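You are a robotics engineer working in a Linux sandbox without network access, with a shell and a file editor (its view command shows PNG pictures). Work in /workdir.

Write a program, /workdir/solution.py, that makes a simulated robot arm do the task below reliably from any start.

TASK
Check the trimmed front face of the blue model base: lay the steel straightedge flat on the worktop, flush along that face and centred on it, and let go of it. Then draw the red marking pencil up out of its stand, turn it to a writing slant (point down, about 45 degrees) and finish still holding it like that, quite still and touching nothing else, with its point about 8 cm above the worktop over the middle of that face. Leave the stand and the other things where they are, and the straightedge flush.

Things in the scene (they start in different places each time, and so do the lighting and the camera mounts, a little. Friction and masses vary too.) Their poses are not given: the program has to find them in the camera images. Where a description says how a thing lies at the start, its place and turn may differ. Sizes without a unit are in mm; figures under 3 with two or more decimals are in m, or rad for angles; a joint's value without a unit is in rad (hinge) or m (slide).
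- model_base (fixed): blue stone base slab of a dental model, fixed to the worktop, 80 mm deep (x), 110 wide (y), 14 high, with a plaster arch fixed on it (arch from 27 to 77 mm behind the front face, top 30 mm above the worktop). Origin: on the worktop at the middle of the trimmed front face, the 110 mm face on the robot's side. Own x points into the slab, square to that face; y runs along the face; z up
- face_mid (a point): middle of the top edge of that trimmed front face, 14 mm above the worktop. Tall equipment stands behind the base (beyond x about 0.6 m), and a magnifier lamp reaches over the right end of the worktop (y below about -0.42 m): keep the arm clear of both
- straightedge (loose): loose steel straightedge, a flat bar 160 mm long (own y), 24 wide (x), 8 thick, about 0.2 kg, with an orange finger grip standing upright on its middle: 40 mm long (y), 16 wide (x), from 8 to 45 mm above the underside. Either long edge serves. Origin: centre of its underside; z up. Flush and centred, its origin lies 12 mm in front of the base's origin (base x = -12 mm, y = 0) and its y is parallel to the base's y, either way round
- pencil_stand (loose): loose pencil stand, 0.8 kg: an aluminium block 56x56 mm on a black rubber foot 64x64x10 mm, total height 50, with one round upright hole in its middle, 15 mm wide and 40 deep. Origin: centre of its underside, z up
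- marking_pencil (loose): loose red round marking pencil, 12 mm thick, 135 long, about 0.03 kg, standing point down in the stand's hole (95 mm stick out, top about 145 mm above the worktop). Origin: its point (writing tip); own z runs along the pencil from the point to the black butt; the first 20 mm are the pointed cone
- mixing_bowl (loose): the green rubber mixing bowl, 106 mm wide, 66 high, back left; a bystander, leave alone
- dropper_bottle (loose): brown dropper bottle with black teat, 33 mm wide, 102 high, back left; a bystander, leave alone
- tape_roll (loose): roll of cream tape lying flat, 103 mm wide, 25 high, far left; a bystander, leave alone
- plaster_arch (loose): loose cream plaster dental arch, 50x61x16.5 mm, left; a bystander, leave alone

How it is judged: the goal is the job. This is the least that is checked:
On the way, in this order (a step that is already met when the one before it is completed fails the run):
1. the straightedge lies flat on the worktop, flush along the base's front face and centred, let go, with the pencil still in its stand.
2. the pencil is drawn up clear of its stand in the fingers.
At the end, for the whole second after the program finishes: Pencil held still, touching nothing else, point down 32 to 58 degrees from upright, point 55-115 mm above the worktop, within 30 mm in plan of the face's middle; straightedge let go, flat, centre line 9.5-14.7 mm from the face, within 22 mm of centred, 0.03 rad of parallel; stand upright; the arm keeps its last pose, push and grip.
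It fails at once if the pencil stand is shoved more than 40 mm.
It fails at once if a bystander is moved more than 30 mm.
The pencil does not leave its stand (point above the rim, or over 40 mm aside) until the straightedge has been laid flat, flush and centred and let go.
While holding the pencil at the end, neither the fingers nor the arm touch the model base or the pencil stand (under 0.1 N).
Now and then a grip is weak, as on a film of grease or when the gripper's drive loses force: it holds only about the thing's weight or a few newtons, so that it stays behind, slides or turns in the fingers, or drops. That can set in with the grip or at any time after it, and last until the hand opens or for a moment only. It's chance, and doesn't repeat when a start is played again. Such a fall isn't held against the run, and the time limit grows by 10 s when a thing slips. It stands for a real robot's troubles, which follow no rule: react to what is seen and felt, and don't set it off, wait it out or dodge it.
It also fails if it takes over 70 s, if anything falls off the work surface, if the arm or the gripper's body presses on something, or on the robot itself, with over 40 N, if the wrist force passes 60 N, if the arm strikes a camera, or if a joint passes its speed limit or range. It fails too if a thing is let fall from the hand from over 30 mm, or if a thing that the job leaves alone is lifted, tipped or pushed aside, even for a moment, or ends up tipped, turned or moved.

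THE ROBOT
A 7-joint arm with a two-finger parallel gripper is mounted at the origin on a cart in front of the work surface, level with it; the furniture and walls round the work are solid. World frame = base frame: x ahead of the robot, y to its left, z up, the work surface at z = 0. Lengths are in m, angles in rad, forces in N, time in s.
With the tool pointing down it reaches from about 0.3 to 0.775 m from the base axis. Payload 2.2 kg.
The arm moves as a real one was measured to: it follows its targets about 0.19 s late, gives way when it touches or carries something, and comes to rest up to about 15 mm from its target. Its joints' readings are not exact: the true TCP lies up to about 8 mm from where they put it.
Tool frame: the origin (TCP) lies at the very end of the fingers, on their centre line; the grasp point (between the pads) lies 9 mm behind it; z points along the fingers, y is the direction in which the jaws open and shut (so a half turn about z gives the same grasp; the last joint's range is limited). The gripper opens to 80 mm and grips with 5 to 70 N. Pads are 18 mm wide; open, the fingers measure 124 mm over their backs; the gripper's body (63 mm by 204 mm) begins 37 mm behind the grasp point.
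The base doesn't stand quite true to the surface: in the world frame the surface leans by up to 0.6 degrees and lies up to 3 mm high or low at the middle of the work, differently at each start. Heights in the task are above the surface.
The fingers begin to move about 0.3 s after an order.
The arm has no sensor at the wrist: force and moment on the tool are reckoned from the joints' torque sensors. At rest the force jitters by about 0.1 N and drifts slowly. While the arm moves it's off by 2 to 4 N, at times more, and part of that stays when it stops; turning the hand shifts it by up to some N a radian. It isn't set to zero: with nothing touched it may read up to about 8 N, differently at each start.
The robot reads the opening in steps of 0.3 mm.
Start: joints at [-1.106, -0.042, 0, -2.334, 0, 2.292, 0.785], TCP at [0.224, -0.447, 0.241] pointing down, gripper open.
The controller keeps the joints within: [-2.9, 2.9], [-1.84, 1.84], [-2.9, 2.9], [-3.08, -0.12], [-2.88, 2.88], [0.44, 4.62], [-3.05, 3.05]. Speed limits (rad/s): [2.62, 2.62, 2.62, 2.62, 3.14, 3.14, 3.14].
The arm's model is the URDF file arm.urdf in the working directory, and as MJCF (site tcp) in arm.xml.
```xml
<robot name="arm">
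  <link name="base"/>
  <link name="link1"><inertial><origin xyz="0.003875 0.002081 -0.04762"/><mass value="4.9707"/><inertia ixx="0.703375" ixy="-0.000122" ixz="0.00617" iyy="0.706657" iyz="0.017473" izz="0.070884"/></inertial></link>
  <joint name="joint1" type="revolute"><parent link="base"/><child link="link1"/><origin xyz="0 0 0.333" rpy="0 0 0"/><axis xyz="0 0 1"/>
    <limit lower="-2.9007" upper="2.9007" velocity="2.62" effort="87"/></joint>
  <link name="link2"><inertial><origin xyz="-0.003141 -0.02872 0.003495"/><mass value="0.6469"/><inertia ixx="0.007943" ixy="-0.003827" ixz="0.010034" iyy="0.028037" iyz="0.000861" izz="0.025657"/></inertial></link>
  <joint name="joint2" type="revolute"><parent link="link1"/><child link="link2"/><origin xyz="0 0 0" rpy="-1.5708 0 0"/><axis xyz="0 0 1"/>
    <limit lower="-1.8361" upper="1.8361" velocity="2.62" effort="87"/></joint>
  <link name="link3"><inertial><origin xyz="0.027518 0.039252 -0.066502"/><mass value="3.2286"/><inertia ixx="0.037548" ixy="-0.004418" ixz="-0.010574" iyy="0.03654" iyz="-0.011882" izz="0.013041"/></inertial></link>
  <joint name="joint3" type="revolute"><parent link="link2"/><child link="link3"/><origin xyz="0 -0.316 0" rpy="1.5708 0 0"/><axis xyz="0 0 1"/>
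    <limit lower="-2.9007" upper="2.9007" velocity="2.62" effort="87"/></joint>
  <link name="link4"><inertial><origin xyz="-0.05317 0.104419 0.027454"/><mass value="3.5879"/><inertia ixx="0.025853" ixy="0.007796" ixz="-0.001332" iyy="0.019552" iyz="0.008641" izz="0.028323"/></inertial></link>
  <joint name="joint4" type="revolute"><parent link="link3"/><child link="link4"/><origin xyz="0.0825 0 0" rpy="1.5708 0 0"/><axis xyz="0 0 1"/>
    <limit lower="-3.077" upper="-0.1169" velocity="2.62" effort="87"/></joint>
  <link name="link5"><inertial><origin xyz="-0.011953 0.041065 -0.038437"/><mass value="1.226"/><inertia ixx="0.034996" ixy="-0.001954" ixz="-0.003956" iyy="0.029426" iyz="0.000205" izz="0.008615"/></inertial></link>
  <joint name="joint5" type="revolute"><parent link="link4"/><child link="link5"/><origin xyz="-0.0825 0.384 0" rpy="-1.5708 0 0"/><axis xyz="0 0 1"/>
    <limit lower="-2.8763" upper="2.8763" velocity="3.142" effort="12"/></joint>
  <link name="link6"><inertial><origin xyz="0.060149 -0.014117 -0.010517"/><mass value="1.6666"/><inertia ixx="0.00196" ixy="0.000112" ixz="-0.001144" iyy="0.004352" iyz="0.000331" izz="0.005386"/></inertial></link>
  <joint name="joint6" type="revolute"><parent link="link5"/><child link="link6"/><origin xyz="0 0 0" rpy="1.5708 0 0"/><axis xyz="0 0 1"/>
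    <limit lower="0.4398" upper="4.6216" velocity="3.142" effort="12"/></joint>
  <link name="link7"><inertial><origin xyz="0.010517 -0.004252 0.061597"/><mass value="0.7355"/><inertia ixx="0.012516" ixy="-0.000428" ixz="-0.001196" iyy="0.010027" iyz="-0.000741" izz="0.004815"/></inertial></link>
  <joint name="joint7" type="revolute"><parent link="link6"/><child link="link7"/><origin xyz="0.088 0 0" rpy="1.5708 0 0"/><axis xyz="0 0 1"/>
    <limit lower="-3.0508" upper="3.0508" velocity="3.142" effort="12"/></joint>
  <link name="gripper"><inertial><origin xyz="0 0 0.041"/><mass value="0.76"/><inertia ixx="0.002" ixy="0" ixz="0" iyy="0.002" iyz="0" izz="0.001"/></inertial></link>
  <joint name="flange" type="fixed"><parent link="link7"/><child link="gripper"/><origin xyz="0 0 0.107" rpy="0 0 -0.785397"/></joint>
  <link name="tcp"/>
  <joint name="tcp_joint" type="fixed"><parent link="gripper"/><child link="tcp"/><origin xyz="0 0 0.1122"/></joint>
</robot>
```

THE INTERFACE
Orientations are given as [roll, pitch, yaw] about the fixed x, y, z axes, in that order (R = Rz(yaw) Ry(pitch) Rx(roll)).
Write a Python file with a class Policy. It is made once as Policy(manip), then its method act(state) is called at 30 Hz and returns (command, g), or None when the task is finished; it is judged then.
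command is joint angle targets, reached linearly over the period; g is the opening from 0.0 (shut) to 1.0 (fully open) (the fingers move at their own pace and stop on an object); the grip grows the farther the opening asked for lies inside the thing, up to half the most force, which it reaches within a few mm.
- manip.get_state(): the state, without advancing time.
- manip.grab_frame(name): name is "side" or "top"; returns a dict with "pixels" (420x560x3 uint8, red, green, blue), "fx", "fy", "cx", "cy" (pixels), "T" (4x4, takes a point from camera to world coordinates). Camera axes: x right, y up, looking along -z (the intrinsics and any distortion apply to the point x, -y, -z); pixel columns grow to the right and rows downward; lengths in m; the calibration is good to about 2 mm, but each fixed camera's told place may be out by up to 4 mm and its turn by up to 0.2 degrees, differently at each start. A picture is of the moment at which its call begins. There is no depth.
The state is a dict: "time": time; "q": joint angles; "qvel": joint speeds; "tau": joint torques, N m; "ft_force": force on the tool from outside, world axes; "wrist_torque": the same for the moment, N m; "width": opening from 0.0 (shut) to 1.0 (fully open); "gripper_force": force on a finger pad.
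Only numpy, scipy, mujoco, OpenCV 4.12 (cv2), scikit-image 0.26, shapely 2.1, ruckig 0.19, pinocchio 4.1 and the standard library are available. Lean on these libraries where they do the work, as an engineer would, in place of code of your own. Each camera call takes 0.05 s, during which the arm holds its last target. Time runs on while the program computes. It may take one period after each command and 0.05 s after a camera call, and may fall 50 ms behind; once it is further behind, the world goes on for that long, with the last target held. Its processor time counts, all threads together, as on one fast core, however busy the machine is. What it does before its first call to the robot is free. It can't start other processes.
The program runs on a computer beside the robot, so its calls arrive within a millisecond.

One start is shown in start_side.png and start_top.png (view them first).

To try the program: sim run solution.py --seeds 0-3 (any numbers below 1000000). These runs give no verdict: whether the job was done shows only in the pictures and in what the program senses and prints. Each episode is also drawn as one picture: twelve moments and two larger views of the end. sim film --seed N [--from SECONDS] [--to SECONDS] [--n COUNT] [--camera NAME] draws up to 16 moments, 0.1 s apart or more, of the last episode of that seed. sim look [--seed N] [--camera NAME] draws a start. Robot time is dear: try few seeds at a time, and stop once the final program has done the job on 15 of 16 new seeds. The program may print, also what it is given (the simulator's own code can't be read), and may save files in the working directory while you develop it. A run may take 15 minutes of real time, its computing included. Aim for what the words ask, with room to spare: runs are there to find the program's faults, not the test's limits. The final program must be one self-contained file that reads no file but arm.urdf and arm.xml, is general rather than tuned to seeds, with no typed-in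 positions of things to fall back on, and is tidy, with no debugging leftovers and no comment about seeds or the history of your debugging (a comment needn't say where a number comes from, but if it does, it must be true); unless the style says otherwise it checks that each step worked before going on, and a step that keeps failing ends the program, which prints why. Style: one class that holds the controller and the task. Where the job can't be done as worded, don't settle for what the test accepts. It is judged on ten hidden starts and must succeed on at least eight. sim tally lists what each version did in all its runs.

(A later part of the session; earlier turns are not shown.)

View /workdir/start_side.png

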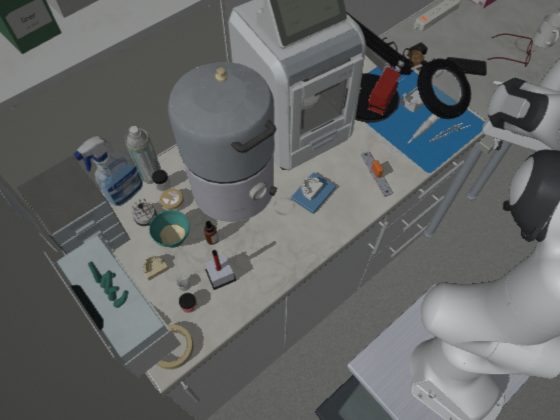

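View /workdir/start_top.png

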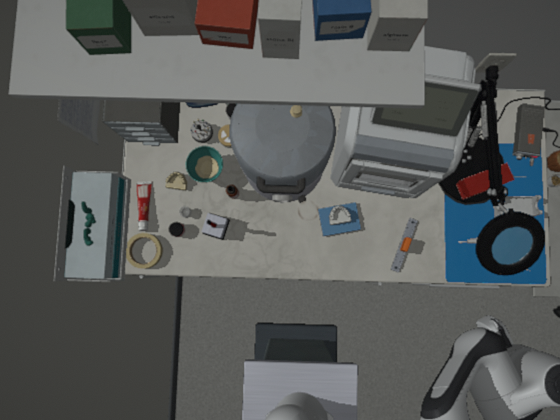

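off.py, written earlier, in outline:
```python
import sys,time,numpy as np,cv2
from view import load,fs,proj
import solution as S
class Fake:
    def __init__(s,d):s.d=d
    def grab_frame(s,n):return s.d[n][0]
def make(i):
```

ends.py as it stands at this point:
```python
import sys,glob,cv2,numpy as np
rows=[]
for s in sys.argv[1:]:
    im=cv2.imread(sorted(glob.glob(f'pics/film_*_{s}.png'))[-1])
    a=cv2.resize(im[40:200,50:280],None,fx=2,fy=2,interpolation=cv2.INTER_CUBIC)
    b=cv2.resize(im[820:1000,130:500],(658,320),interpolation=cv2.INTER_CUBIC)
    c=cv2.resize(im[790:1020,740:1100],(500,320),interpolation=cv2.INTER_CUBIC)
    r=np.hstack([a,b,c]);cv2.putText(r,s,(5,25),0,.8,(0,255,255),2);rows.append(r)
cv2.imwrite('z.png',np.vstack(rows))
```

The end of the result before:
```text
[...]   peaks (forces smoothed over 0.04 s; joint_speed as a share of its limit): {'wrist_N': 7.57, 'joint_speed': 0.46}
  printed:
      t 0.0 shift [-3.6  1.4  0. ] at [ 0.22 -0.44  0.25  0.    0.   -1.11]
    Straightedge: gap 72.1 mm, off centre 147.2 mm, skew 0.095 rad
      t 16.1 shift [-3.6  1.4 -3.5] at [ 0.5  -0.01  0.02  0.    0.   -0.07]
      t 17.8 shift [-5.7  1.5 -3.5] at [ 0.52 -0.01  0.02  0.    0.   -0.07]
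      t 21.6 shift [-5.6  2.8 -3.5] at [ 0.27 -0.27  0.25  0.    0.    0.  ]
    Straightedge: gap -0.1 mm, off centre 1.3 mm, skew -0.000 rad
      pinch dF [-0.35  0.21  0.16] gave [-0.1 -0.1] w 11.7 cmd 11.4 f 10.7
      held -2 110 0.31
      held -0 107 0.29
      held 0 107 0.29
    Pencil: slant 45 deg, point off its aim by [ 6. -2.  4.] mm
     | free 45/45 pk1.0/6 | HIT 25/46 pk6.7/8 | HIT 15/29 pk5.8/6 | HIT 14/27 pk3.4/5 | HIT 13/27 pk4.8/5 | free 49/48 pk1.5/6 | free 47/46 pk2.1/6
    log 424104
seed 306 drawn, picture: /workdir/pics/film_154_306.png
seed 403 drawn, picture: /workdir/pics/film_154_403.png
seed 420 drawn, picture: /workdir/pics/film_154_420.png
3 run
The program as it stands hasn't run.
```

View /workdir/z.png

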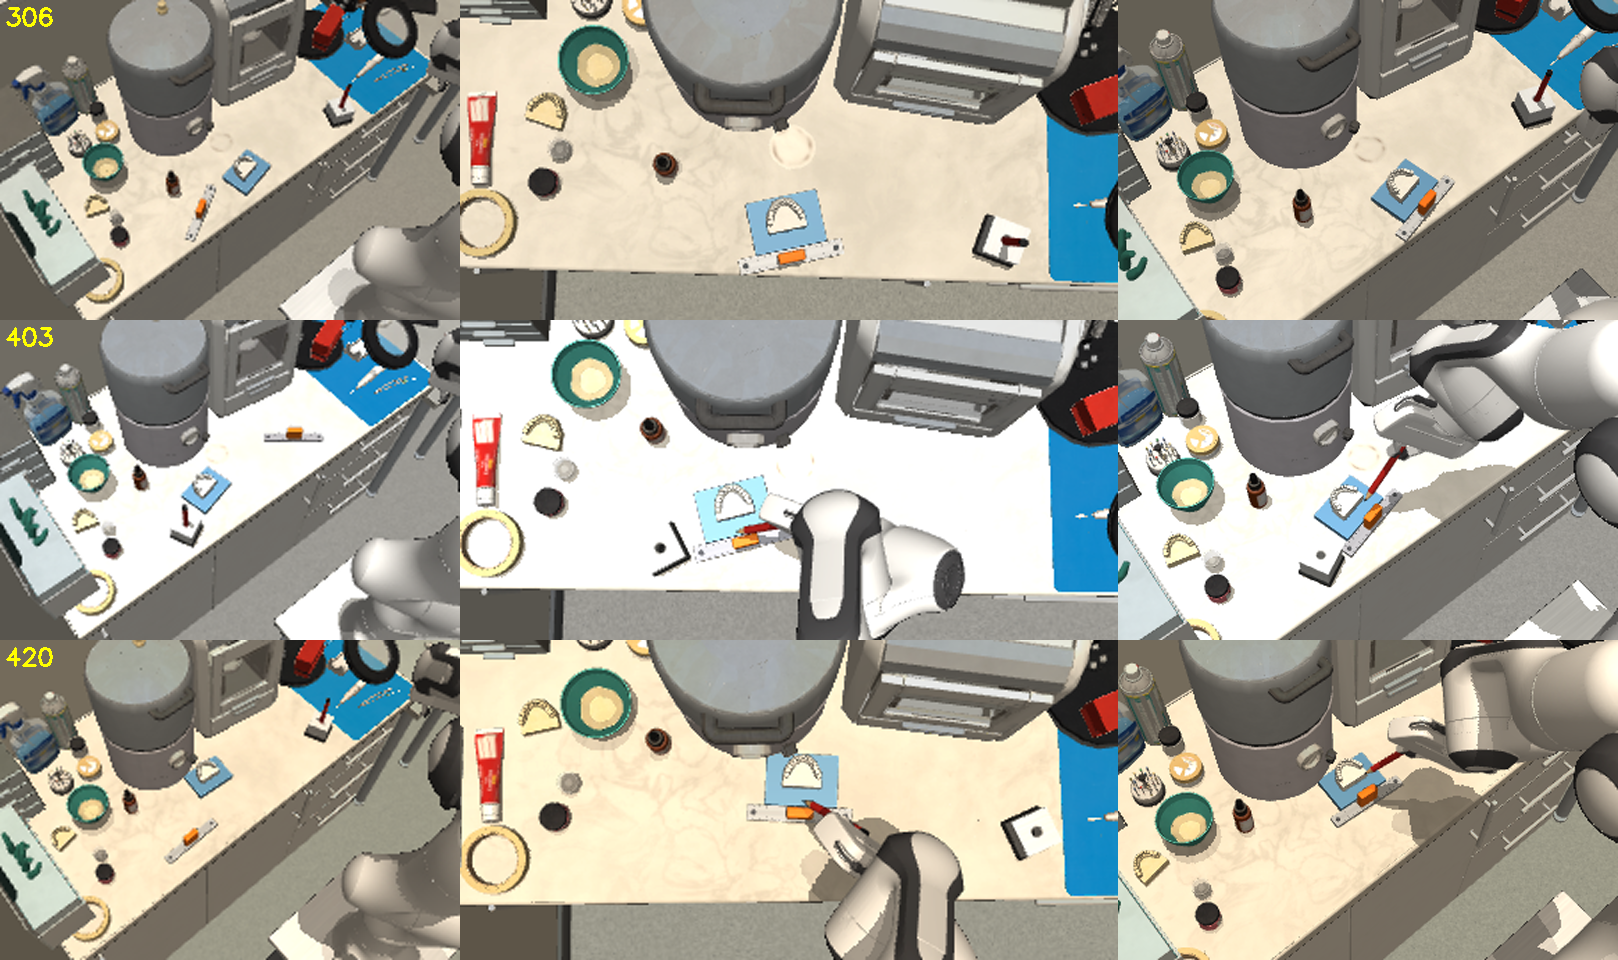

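```bash
cd /workdir && sed -i "s/sorted(glob.glob(f'pics\/film_\*_{s}.png'))/sorted(glob.glob(f'pics\/film_*_{s}.png'),key=lambda f:int(f.split('_')[1]))/" ends.py && python - <<'E'
from off import *
import glob
P={s:cv2.resize(cv2.imread(sorted(glob.glob(f'pics/film_*_{s}.png'),key=lambda f:int(f.split('_')[1]))[0])[675:,:600],(140,105),interpolation=cv2.INTER_AREA).mean(2) for s in range(400,460)}
for i in(49,60,61,66,105):
    a=cv2.resize(load(i)['top'][0]['pixels'],(140,105),interpolation=cv2.INTER_AREA).mean(2)
    print(i,sorted([(round(np.corrcoef(a.ravel(),b.ravel())[0,1],3),s) for s,b in P.items()])[-2:])
for i in (66,49,61,60):
    p=make(i);p.survey();c,y=p.bar;print(i,c,y,p.stand)
    for lw in(0,1):
        for lean in((0,-.35,.35) if lw else (0,)):
            print(' ',lw,lean,[round(float(p.clearance([S.moved(k,.06*S.UP),k],S.GRIP_SIZE[lw]+.028,p.obstacles())),3) for k in [np.r_[c+.031*S.UP,0,lean,y+(fl+.5*(not lw))*np.pi] for fl in(-1,0,1)]])
E
```

```text
Traceback (most recent call last):
  File "<stdin>", line 3, in <module>
IndexError: list index out of range
```

```bash
cd /workdir && ls pics | grep _4[0-9][0-9] | head -70 | tr '\n' ' '; sim look --seed 404 --camera top; python - <<'E'
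from off import *
for i in (66,49,61,60):
    p=make(i);p.survey();c,y=p.bar;print(i,c,y,p.stand)
    for lw in(0,1):
        for lean in((0,-.35,.35) if lw else (0,)):
            print(' ',lw,lean,[round(float(p.clearance([S.moved(k,.06*S.UP),k],S.GRIP_SIZE[lw]+.028,p.obstacles())),3) for k in [np.r_[c+.031*S.UP,0,lean,y+(fl+.5*(not lw))*np.pi] for fl in(-1,0,1)]])
E
```

```text
film_154_403.png film_154_420.png picture: /workdir/pics/look_2.png
66 [ 0.5241 -0.3316  0.    ] -1.3680289586341556 [0.4726 0.2695 0.    ]
  0 0 [-0.084, -0.006, -0.069]
  1 0 [-0.712, -0.011, -0.011]
  1 -0.35 [-0.626, -0.004, -0.028]
  1 0.35 [-0.926, -0.028, -0.004]
49 [ 0.5691 -0.3078  0.    ] 0.4459959530088091 [0.473  0.1312 0.    ]
  0 0 [-0.046, -0.046, -0.767]
  1 0 [-0.025, -0.025, -0.139]
  1 -0.35 [-0.115, -0.008, -0.069]
  1 0.35 [-0.008, -0.069, -0.341]
61 [0.6123 0.2339 0.    ] -0.4407093368990096 [ 0.5424 -0.3579  0.    ]
  0 0 [-0.084, -0.018, -0.068]
  1 0 [-0.713, 0.008, 0.008]
  1 -0.35 [-0.637, 0.007, -0.03]
  1 0.35 [-0.901, -0.03, 0.007]
60 [ 0.5498 -0.317   0.    ] -0.4243886192370039 [0.4435 0.1917 0.    ]
  0 0 [-0.035, -0.035, -0.429]
  1 0 [-0.351, 0.009, 0.009]
  1 -0.35 [-0.362, 0.014, -0.06]
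  1 0.35 [-0.317, -0.06, 0.014]
```

```bash
cd /workdir && for s in 401 402 404 405 406 418 419 421 422 423; do cp $(sim look --seed $s --camera top | awk '{print $2}') pics/L$s.png; done; python - <<'E'
from off import *
import glob
P={f:cv2.resize(cv2.imread(f),(140,105),interpolation=cv2.INTER_AREA).mean(2) for f in glob.glob('pics/L4*.png')}
for i in(49,66):
    a=cv2.resize(load(i)['top'][0]['pixels'],(140,105),interpolation=cv2.INTER_AREA).mean(2)
    print(i,sorted([(round(np.corrcoef(a.ravel(),b.ravel())[0,1],3),s) for s,b in P.items()])[-2:])
E
```

```text
49 [(np.float64(0.877), 'pics/L402.png'), (np.float64(1.0), 'pics/L401.png')]
66 [(np.float64(0.799), 'pics/L423.png'), (np.float64(1.0), 'pics/L421.png')]
```

```bash
cd /workdir && sim run dev.py --seeds 401,421; sim tally | tail -2; python ends.py 306 401 421
```

View /workdir/z.png

```text
seed 401: ran (36.64 s, 0.78 s of it while the program computed)
  peaks (forces smoothed over 0.04 s; joint_speed as a share of its limit): {'wrist_N': 8.56, 'joint_speed': 0.46}
  printed:
      t 0.0 shift [ 0.8 -0.4  0. ] at [ 0.22 -0.45  0.25  0.    0.   -1.11]
    Straightedge: gap -81.8 mm, off centre -194.1 mm, skew 0.210 rad
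      t 19.1 shift [-0.6  5.3  0. ] at [ 0.27 -0.26  0.25  0.    0.    0.  ]
    Straightedge: gap 0.5 mm, off centre 5.3 mm, skew -0.004 rad
      pinch dF [-0.8  -1.    1.35] gave [0.6 1.3] w 12.1 cmd 11.9 f 12.0
      held 2 112 0.05
      held 2 113 0.05
    Pencil: slant 41 deg, point off its aim by [31. -3. -6.] mm
      held 0 113 0.03
      held -0 113 0.03
    Pencil: slant 45 deg, point off its aim by [ 4. -0.  1.] mm
     | free 45/45 pk0.8/6 | HIT 28/46 pk0.8/8 | HIT 19/29 pk5.6/6 | free 48/48 pk0.4/6 | free 46/46 pk1.0/6
    log 429140
seed 421: ran (39.61 s, 1.48 s of it while the program computed)
  peaks (forces smoothed over 0.04 s; joint_speed as a share of its limit): {'wrist_N': 9.45, 'joint_speed': 0.47}
  printed:
      t 0.0 shift [-1.8  0.6  0. ] at [ 0.22 -0.45  0.25  0.    0.   -1.11]
    Straightedge: gap -21.1 mm, off centre -312.6 mm, skew 1.549 rad
      t 20.8 shift [-8.5 -0.9  0. ] at [ 0.26 -0.27  0.25  0.    0.    0.  ]
    Straightedge: gap 0.6 mm, off centre 0.6 mm, skew -0.008 rad
      pinch dF [-0.   -0.67  0.65] gave [0. 0.] w 11.4 cmd 11.2 f 12.4
      held 2 114 0.29
      held 2 114 0.27
    Pencil: slant 44 deg, point off its aim by [ 7.  6. -3.] mm
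     | free 46/45 pk1.5/6 | HIT 28/46 pk8.0/8 | HIT 22/29 pk5.8/6 | free 49/48 pk1.2/6 | free 47/46 pk2.0/6
    log 419493
seed 401 drawn, picture: /workdir/pics/film_156_401.png
seed 421 drawn, picture: /workdir/pics/film_156_421.png
2 run
version 18, dev.py: 5 runs, on seeds 306,401,403,420-421; peak wrist force 11 N, highest fall 0 mm, largest shift of a thing to be left alone 0 mm
The program as it stands hasn't run.
```

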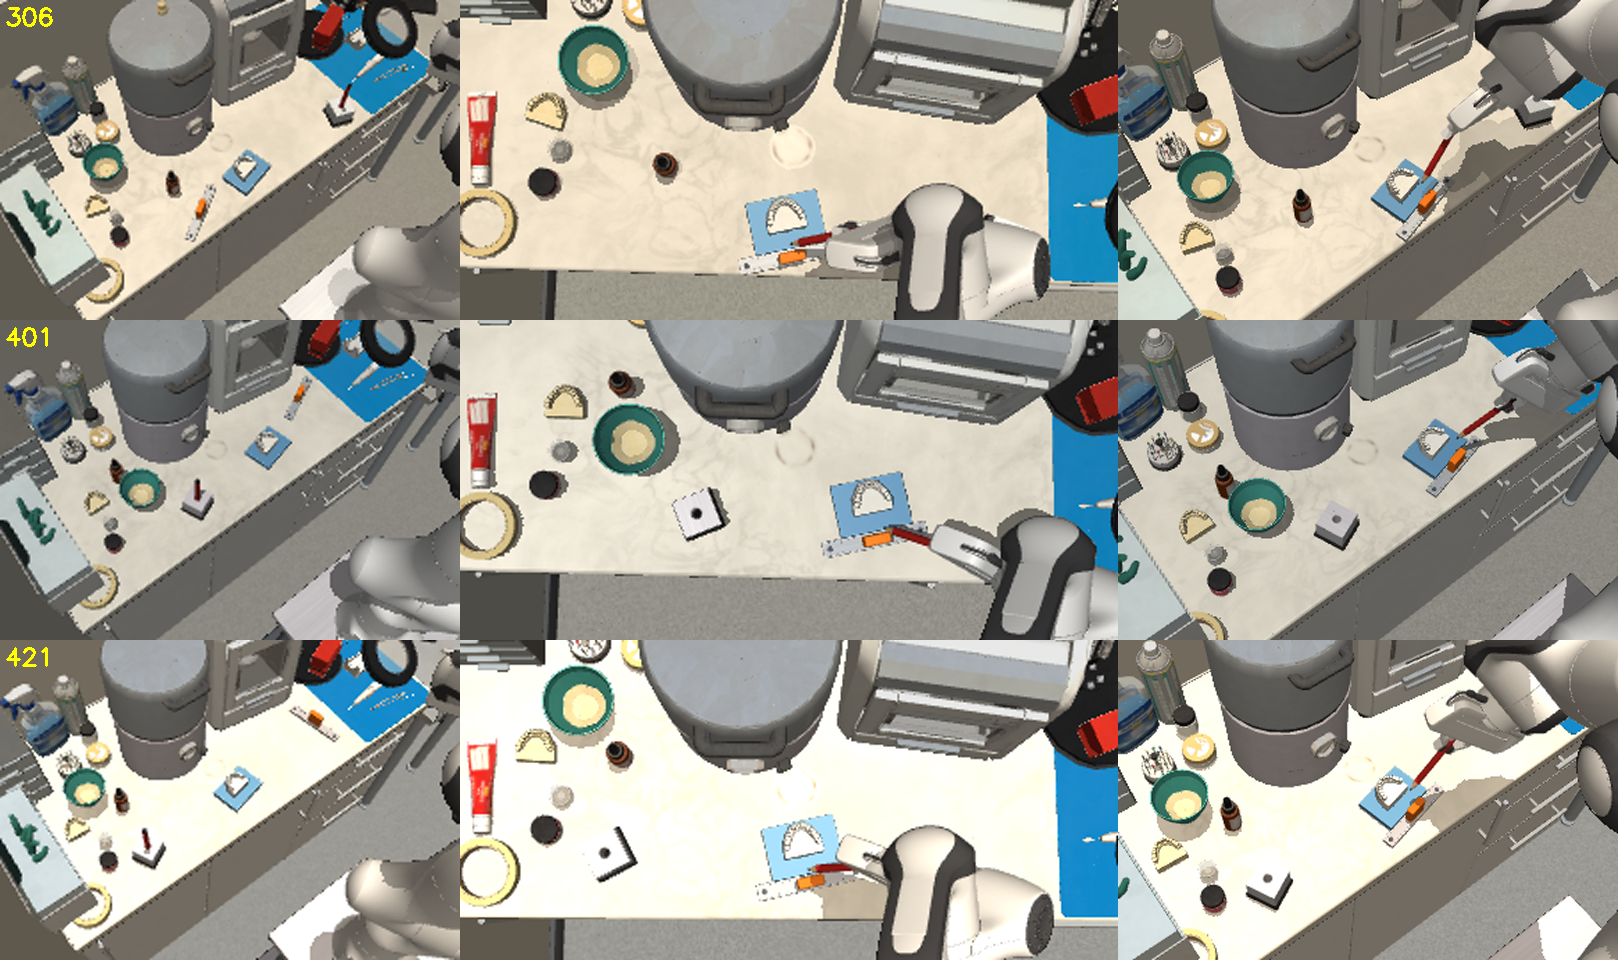

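```bash
cd /workdir && python - <<'E'
import pickle,numpy as np
for id in(419493,429140):
    L=pickle.load(open(f'logs/{id}.pkl','rb'))[0];F=np.array([l['ft_force'] for l in L]);t=np.array([l['time'] for l in L]);e=np.array([np.linalg.norm(l['hand']-l['pose'][:3]) for l in L])
    print(id,[(round(float(a),1),(F[(t>=a)&(t<a+.5)].mean(0)-F[5]).round(0).tolist()) for a in np.arange(1.5,10,.5)])
E
awk 'length>120' solution.py; grep -n -i "dbg\|seed\|debug" solution.py; sim run solution.py --seeds 500-503 && python ends.py 500 501 502 503; sim tally | tail -1
```

View /workdir/z.png

```text
419493 [(1.5, [1.0, -0.0, -1.0]), (2.0, [2.0, 0.0, -1.0]), (2.5, [1.0, 0.0, -0.0]), (3.0, [3.0, 0.0, -1.0]), (3.5, [2.0, 0.0, 1.0]), (4.0, [3.0, 0.0, -1.0]), (4.5, [3.0, 0.0, -1.0]), (5.0, [3.0, -0.0, -0.0]), (5.5, [3.0, 0.0, -0.0]), (6.0, [4.0, 0.0, 0.0]), (6.5, [3.0, 0.0, 1.0]), (7.0, [4.0, 1.0, -2.0]), (7.5, [3.0, -1.0, -3.0]), (8.0, [3.0, -1.0, -3.0]), (8.5, [2.0, -1.0, -2.0]), (9.0, [1.0, -0.0, -2.0]), (9.5, [1.0, 1.0, -2.0])]
429140 [(1.5, [-1.0, -1.0, -1.0]), (2.0, [-1.0, -2.0, -1.0]), (2.5, [-1.0, -3.0, -1.0]), (3.0, [-0.0, -2.0, -1.0]), (3.5, [-1.0, -2.0, -0.0]), (4.0, [-0.0, -2.0, -1.0]), (4.5, [-0.0, -1.0, -1.0]), (5.0, [-0.0, -2.0, -0.0]), (5.5, [-0.0, -2.0, -0.0]), (6.0, [0.0, -2.0, -0.0]), (6.5, [0.0, -2.0, -0.0]), (7.0, [0.0, -1.0, -3.0]), (7.5, [0.0, -2.0, -5.0]), (8.0, [1.0, -4.0, -4.0]), (8.5, [0.0, -2.0, -3.0]), (9.0, [-1.0, -1.0, -4.0]), (9.5, [-1.0, -2.0, -3.0])]
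seed 500: ran (44.81 s, 0.97 s of it while the program computed)
  peaks (forces smoothed over 0.04 s; joint_speed as a share of its limit): {'wrist_N': 8.06, 'joint_speed': 0.47}
  printed:
    Straightedge: gap -111.2 mm, off centre -293.7 mm, skew -1.437 rad
    Straightedge: gap 0.1 mm, off centre -1.0 mm, skew -0.002 rad
    Pencil: slant 45 deg, point off its aim by [5. 8. 2.] mm
seed 501: ran (36.62 s, 0.38 s of it while the program computed)
  peaks (forces smoothed over 0.04 s; joint_speed as a share of its limit): {'wrist_N': 9.27, 'joint_speed': 0.43}
  printed:
    Straightedge: gap -36.6 mm, off centre 203.9 mm, skew -0.417 rad
    Straightedge: gap -0.4 mm, off centre 1.9 mm, skew 0.000 rad
    Pencil: slant 45 deg, point off its aim by [4. 1. 3.] mm
seed 502: ran (38.2 s, 0.4 s of it while the program computed)
  peaks (forces smoothed over 0.04 s; joint_speed as a share of its limit): {'wrist_N': 10.05, 'joint_speed': 0.49}
  printed:
    Straightedge: gap -34.2 mm, off centre 331.9 mm, skew -0.327 rad
    Straightedge: gap -0.3 mm, off centre 4.7 mm, skew -0.006 rad
    Pencil: slant 45 deg, point off its aim by [ 6.  3. -3.] mm
seed 503: ran (39.62 s, 0.45 s of it while the program computed)
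  peaks (forces smoothed over 0.04 s; joint_speed as a share of its limit): {'wrist_N': 9.46, 'joint_speed': 0.45}
  printed:
    Straightedge: gap -146.6 mm, off centre -108.9 mm, skew -0.467 rad
    Straightedge: gap 0.4 mm, off centre 5.2 mm, skew -0.007 rad
    Pencil: slant 45 deg, point off its aim by [ 9.  5. -1.] mm
seed 500 drawn, picture: /workdir/pics/film_160_500.png
seed 501 drawn, picture: /workdir/pics/film_160_501.png
seed 502 drawn, picture: /workdir/pics/film_160_502.png
seed 503 drawn, picture: /workdir/pics/film_160_503.png
4 run
version 19, solution.py as it stands: 4 runs, on seeds 500-503; peak wrist force 10 N, highest fall 0 mm, largest shift of a thing to be left alone 0 mm
```

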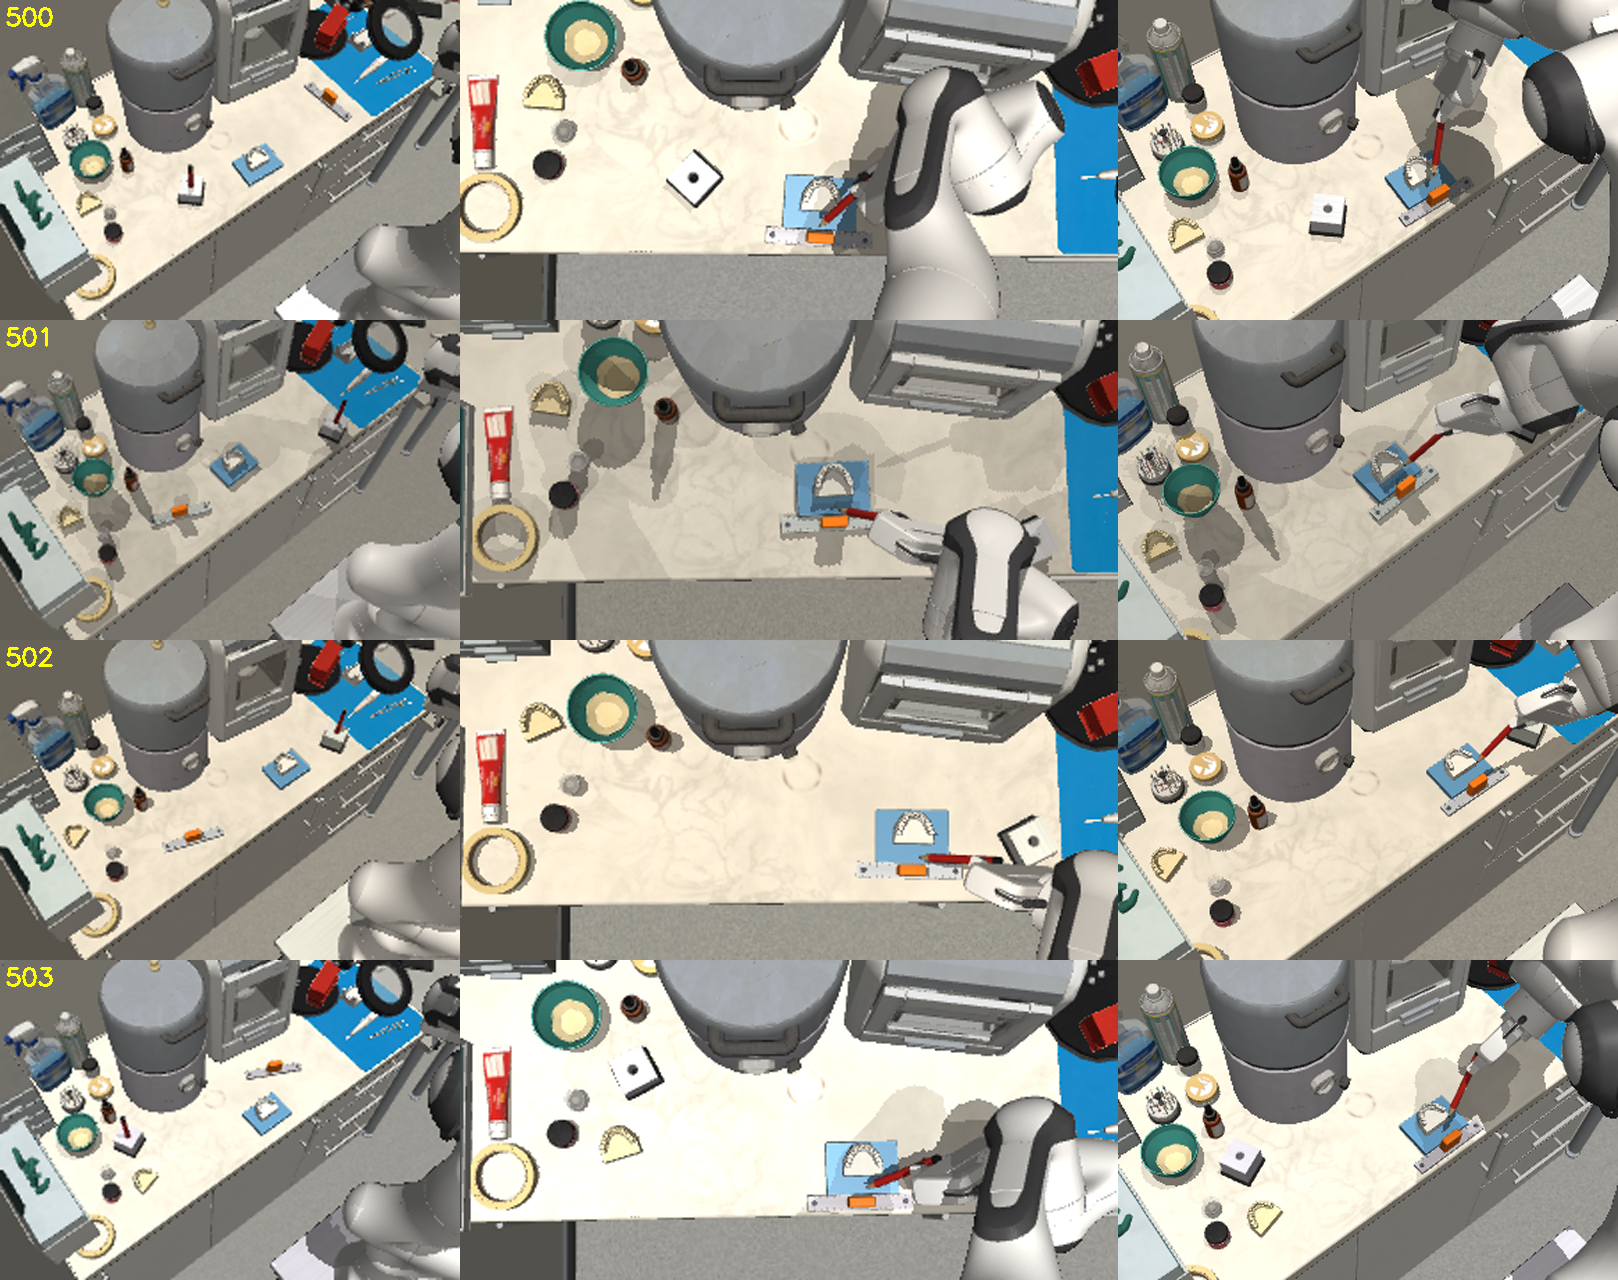

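```bash
cd /workdir && sim run solution.py --seeds 504-507 && python ends.py 504 505 506 507; sim tally | tail -1
```

View /workdir/z.png

```text
seed 504: ran (37.35 s, 0.65 s of it while the program computed)
  peaks (forces smoothed over 0.04 s; joint_speed as a share of its limit): {'wrist_N': 7.76, 'joint_speed': 0.47}
  printed:
    Straightedge: gap -12.9 mm, off centre -245.1 mm, skew -0.253 rad
    Straightedge: gap 0.4 mm, off centre 2.3 mm, skew -0.002 rad
    Pencil: slant 44 deg, point off its aim by [ 4.  4. -0.] mm
seed 505: ran (50.43 s, 0.83 s of it while the program computed)
  peaks (forces smoothed over 0.04 s; joint_speed as a share of its limit): {'wrist_N': 11.22, 'joint_speed': 0.46}
  printed:
    Straightedge: gap -115.8 mm, off centre 231.9 mm, skew -1.157 rad
    Straightedge: gap 0.1 mm, off centre 15.8 mm, skew -0.002 rad
    Straightedge: gap 0.1 mm, off centre 0.7 mm, skew -0.000 rad
    Pencil: slant 45 deg, point off its aim by [ 0. -2.  3.] mm
seed 506: ran (34.63 s, 0.4 s of it while the program computed)
  peaks (forces smoothed over 0.04 s; joint_speed as a share of its limit): {'wrist_N': 9.52, 'joint_speed': 0.35}
  printed:
    Straightedge: gap 60.0 mm, off centre 288.1 mm, skew 0.169 rad
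    Straightedge: gap 0.2 mm, off centre 3.1 mm, skew -0.005 rad
    Pencil: slant 45 deg, point off its aim by [4. 3. 3.] mm
seed 507: ran (50.2 s, 0.53 s of it while the program computed)
  peaks (forces smoothed over 0.04 s; joint_speed as a share of its limit): {'wrist_N': 10.5, 'joint_speed': 0.48}
  printed:
    Straightedge: gap -100.9 mm, off centre -111.9 mm, skew -1.387 rad
    Straightedge: gap -0.2 mm, off centre 10.9 mm, skew -0.007 rad
    Straightedge: gap -0.4 mm, off centre 6.8 mm, skew -0.004 rad
    Pencil: slant 45 deg, point off its aim by [8. 4. 1.] mm
seed 504 drawn, picture: /workdir/pics/film_164_504.png
seed 505 drawn, picture: /workdir/pics/film_164_505.png
seed 506 drawn, picture: /workdir/pics/film_164_506.png
seed 507 drawn, picture: /workdir/pics/film_164_507.png
4 run
version 19, solution.py as it stands: 8 runs, on seeds 500-507; peak wrist force 11 N, highest fall 0 mm, largest shift of a thing to be left alone 0 mm
```

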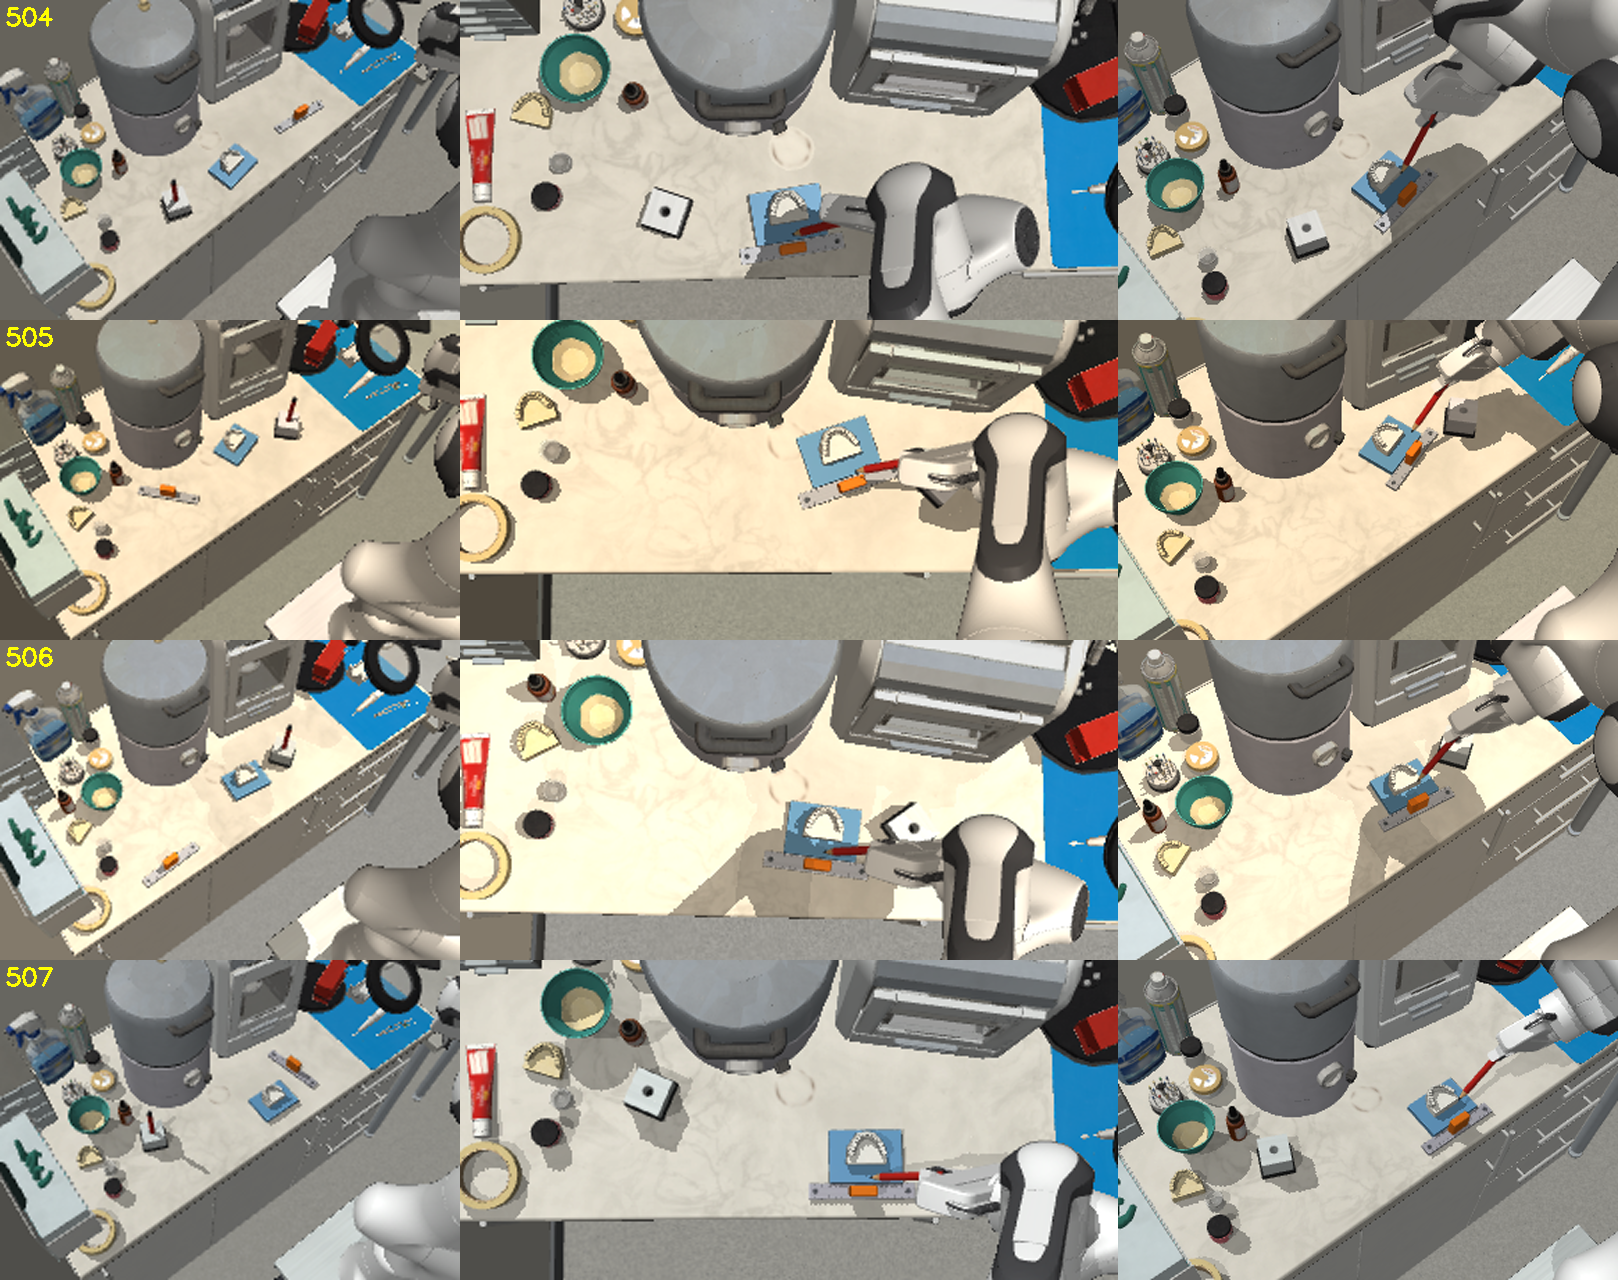

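```bash
cd /workdir && sim run solution.py --seeds 508-511 && python ends.py 508 509 510 511; sim tally | tail -1
```

View /workdir/z.png

```text
seed 508: ran (36.42 s, 0.42 s of it while the program computed)
  peaks (forces smoothed over 0.04 s; joint_speed as a share of its limit): {'wrist_N': 9.82, 'joint_speed': 0.49}
  printed:
    Straightedge: gap 48.6 mm, off centre 192.6 mm, skew 1.085 rad
    Straightedge: gap 0.8 mm, off centre 2.7 mm, skew 0.004 rad
    Pencil: slant 45 deg, point off its aim by [5. 1. 2.] mm
seed 509: ran (39.09 s, 0.66 s of it while the program computed)
  peaks (forces smoothed over 0.04 s; joint_speed as a share of its limit): {'wrist_N': 8.31, 'joint_speed': 0.46}
  printed:
    Straightedge: gap -71.9 mm, off centre -197.1 mm, skew 0.400 rad
    Straightedge: gap 0.8 mm, off centre 5.1 mm, skew -0.007 rad
    Pencil: slant 44 deg, point off its aim by [ 2.  5. -1.] mm
seed 510: ran (35.2 s, 0.33 s of it while the program computed)
  peaks (forces smoothed over 0.04 s; joint_speed as a share of its limit): {'wrist_N': 9.54, 'joint_speed': 0.43}
  printed:
    Straightedge: gap 5.0 mm, off centre 285.2 mm, skew 1.163 rad
    Straightedge: gap 0.6 mm, off centre 4.7 mm, skew 0.008 rad
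    Pencil: slant 45 deg, point off its aim by [1. 2. 3.] mm
seed 511: ran (36.58 s, 0.52 s of it while the program computed)
  peaks (forces smoothed over 0.04 s; joint_speed as a share of its limit): {'wrist_N': 10.94, 'joint_speed': 0.39}
  printed:
    Straightedge: gap -256.0 mm, off centre 257.7 mm, skew -0.531 rad
    Straightedge: gap 0.4 mm, off centre -2.1 mm, skew -0.004 rad
    Pencil: slant 45 deg, point off its aim by [2. 4. 2.] mm
seed 508 drawn, picture: /workdir/pics/film_168_508.png
seed 509 drawn, picture: /workdir/pics/film_168_509.png
seed 510 drawn, picture: /workdir/pics/film_168_510.png
seed 511 drawn, picture: /workdir/pics/film_168_511.png
4 run
version 19, solution.py as it stands: 12 runs, on seeds 500-511; peak wrist force 11 N, highest fall 0 mm, largest shift of a thing to be left alone 0 mm
```

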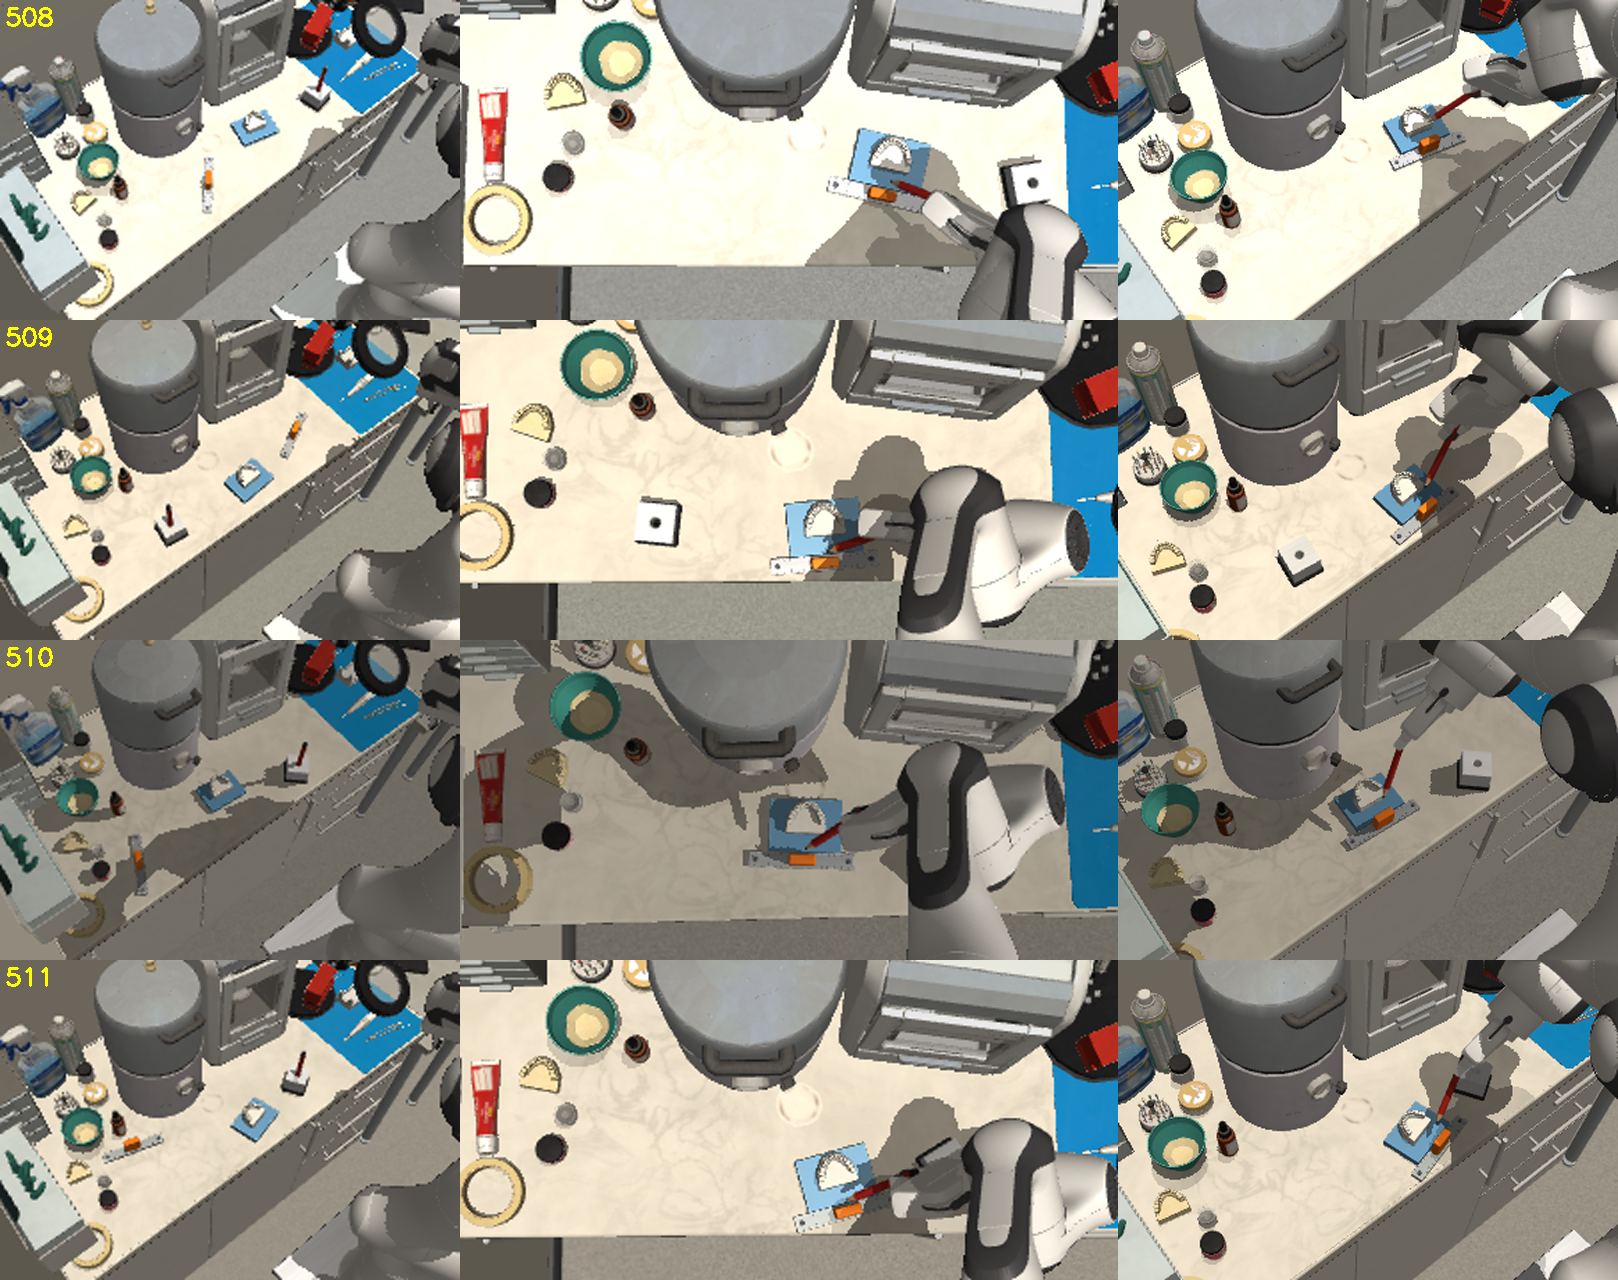

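```bash
cd /workdir && sim run solution.py --seeds 512-515 && python ends.py 512 513 514 515; sim tally | tail -7
```

View /workdir/z.png

```text
seed 512: ran (37.76 s, 0.79 s of it while the program computed)
  peaks (forces smoothed over 0.04 s; joint_speed as a share of its limit): {'wrist_N': 8.76, 'joint_speed': 0.47}
  printed:
    Straightedge: gap 30.0 mm, off centre -155.3 mm, skew -0.639 rad
    Straightedge: gap -0.0 mm, off centre -2.1 mm, skew 0.001 rad
    Pencil: slant 44 deg, point off its aim by [ 5.  6. -9.] mm
seed 513: ran (35.85 s, 0.35 s of it while the program computed)
  peaks (forces smoothed over 0.04 s; joint_speed as a share of its limit): {'wrist_N': 10.07, 'joint_speed': 0.46}
  printed:
    Straightedge: gap -27.9 mm, off centre 473.6 mm, skew 0.332 rad
    Straightedge: gap 0.0 mm, off centre 5.5 mm, skew 0.005 rad
    Pencil: slant 45 deg, point off its aim by [ 2. -1.  2.] mm
seed 514: ran (34.57 s, 0.33 s of it while the program computed)
  peaks (forces smoothed over 0.04 s; joint_speed as a share of its limit): {'wrist_N': 9.33, 'joint_speed': 0.39}
  printed:
    Straightedge: gap 15.3 mm, off centre 169.5 mm, skew 0.071 rad
    Straightedge: gap 0.2 mm, off centre 0.6 mm, skew -0.006 rad
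    Pencil: slant 45 deg, point off its aim by [4. 2. 3.] mm
seed 515: ran (39.12 s, 0.58 s of it while the program computed)
  peaks (forces smoothed over 0.04 s; joint_speed as a share of its limit): {'wrist_N': 8.4, 'joint_speed': 0.46}
  printed:
    Straightedge: gap -38.1 mm, off centre -125.4 mm, skew 1.148 rad
    Straightedge: gap 0.2 mm, off centre 1.9 mm, skew -0.000 rad
    Pencil: slant 44 deg, point off its aim by [5. 0. 1.] mm
seed 512 drawn, picture: /workdir/pics/film_172_512.png
seed 513 drawn, picture: /workdir/pics/film_172_513.png
seed 514 drawn, picture: /workdir/pics/film_172_514.png
seed 515 drawn, picture: /workdir/pics/film_172_515.png
4 run
version 13, inj_run.py: 3 runs, on seeds 6,100-101; peak wrist force 13 N, highest fall 46 mm, largest shift of a thing to be left alone 0 mm
version 14, solution.py: 16 runs, on seeds 200-215; peak wrist force 12 N, highest fall 0 mm, largest shift of a thing to be left alone 4 mm
version 15, inj_run.py: 1 runs, on seeds 101; peak wrist force 9 N, highest fall 20 mm, largest shift of a thing to be left alone 0 mm
version 16, solution.py: 1 runs, on seeds 212; peak wrist force 10 N, highest fall 0 mm, largest shift of a thing to be left alone 0 mm
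version 17, solution.py: 8 runs, on seeds 300-307; peak wrist force 11 N, highest fall 0 mm, largest shift of a thing to be left alone 0 mm
version 18, dev.py: 5 runs, on seeds 306,401,403,420-421; peak wrist force 11 N, highest fall 0 mm, largest shift of a thing to be left alone 0 mm
version 19, solution.py as it stands: 16 runs, on seeds 500-515; peak wrist force 11 N, highest fall 0 mm, largest shift of a thing to be left alone 0 mm
```

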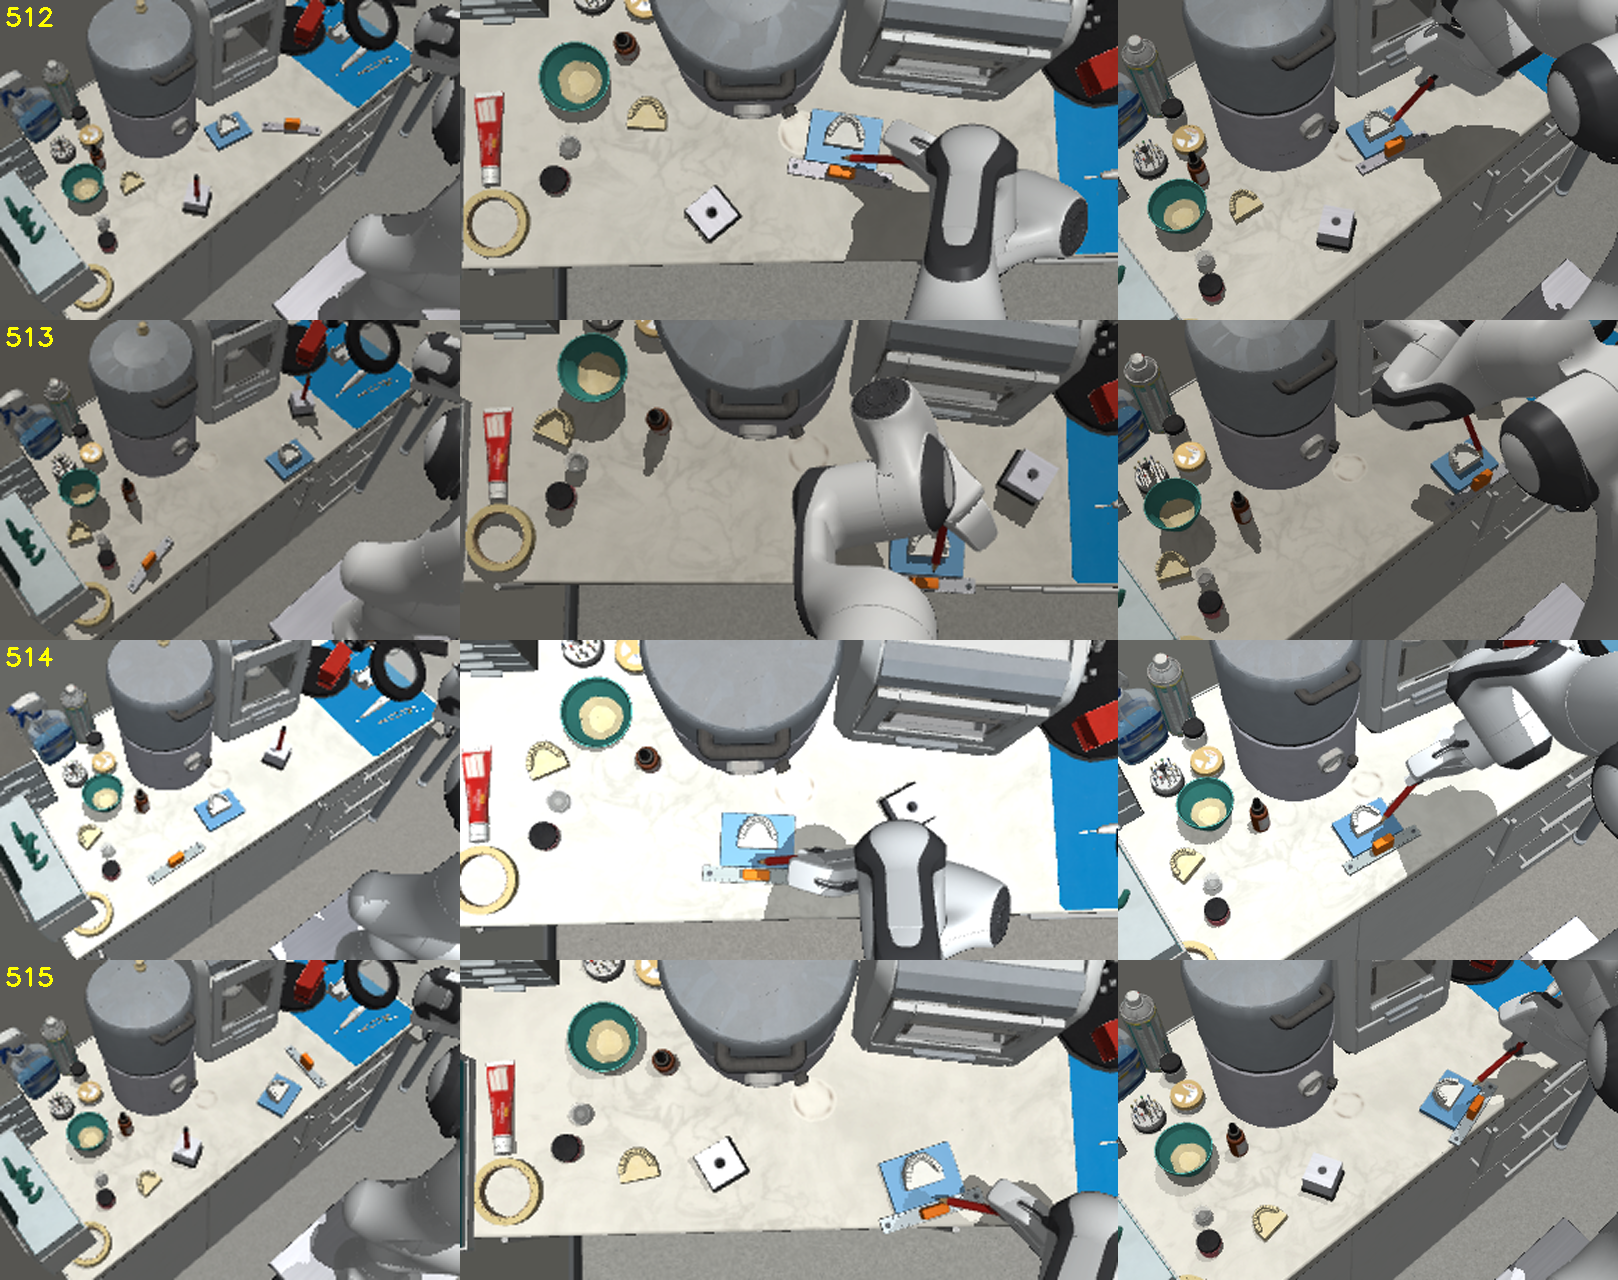

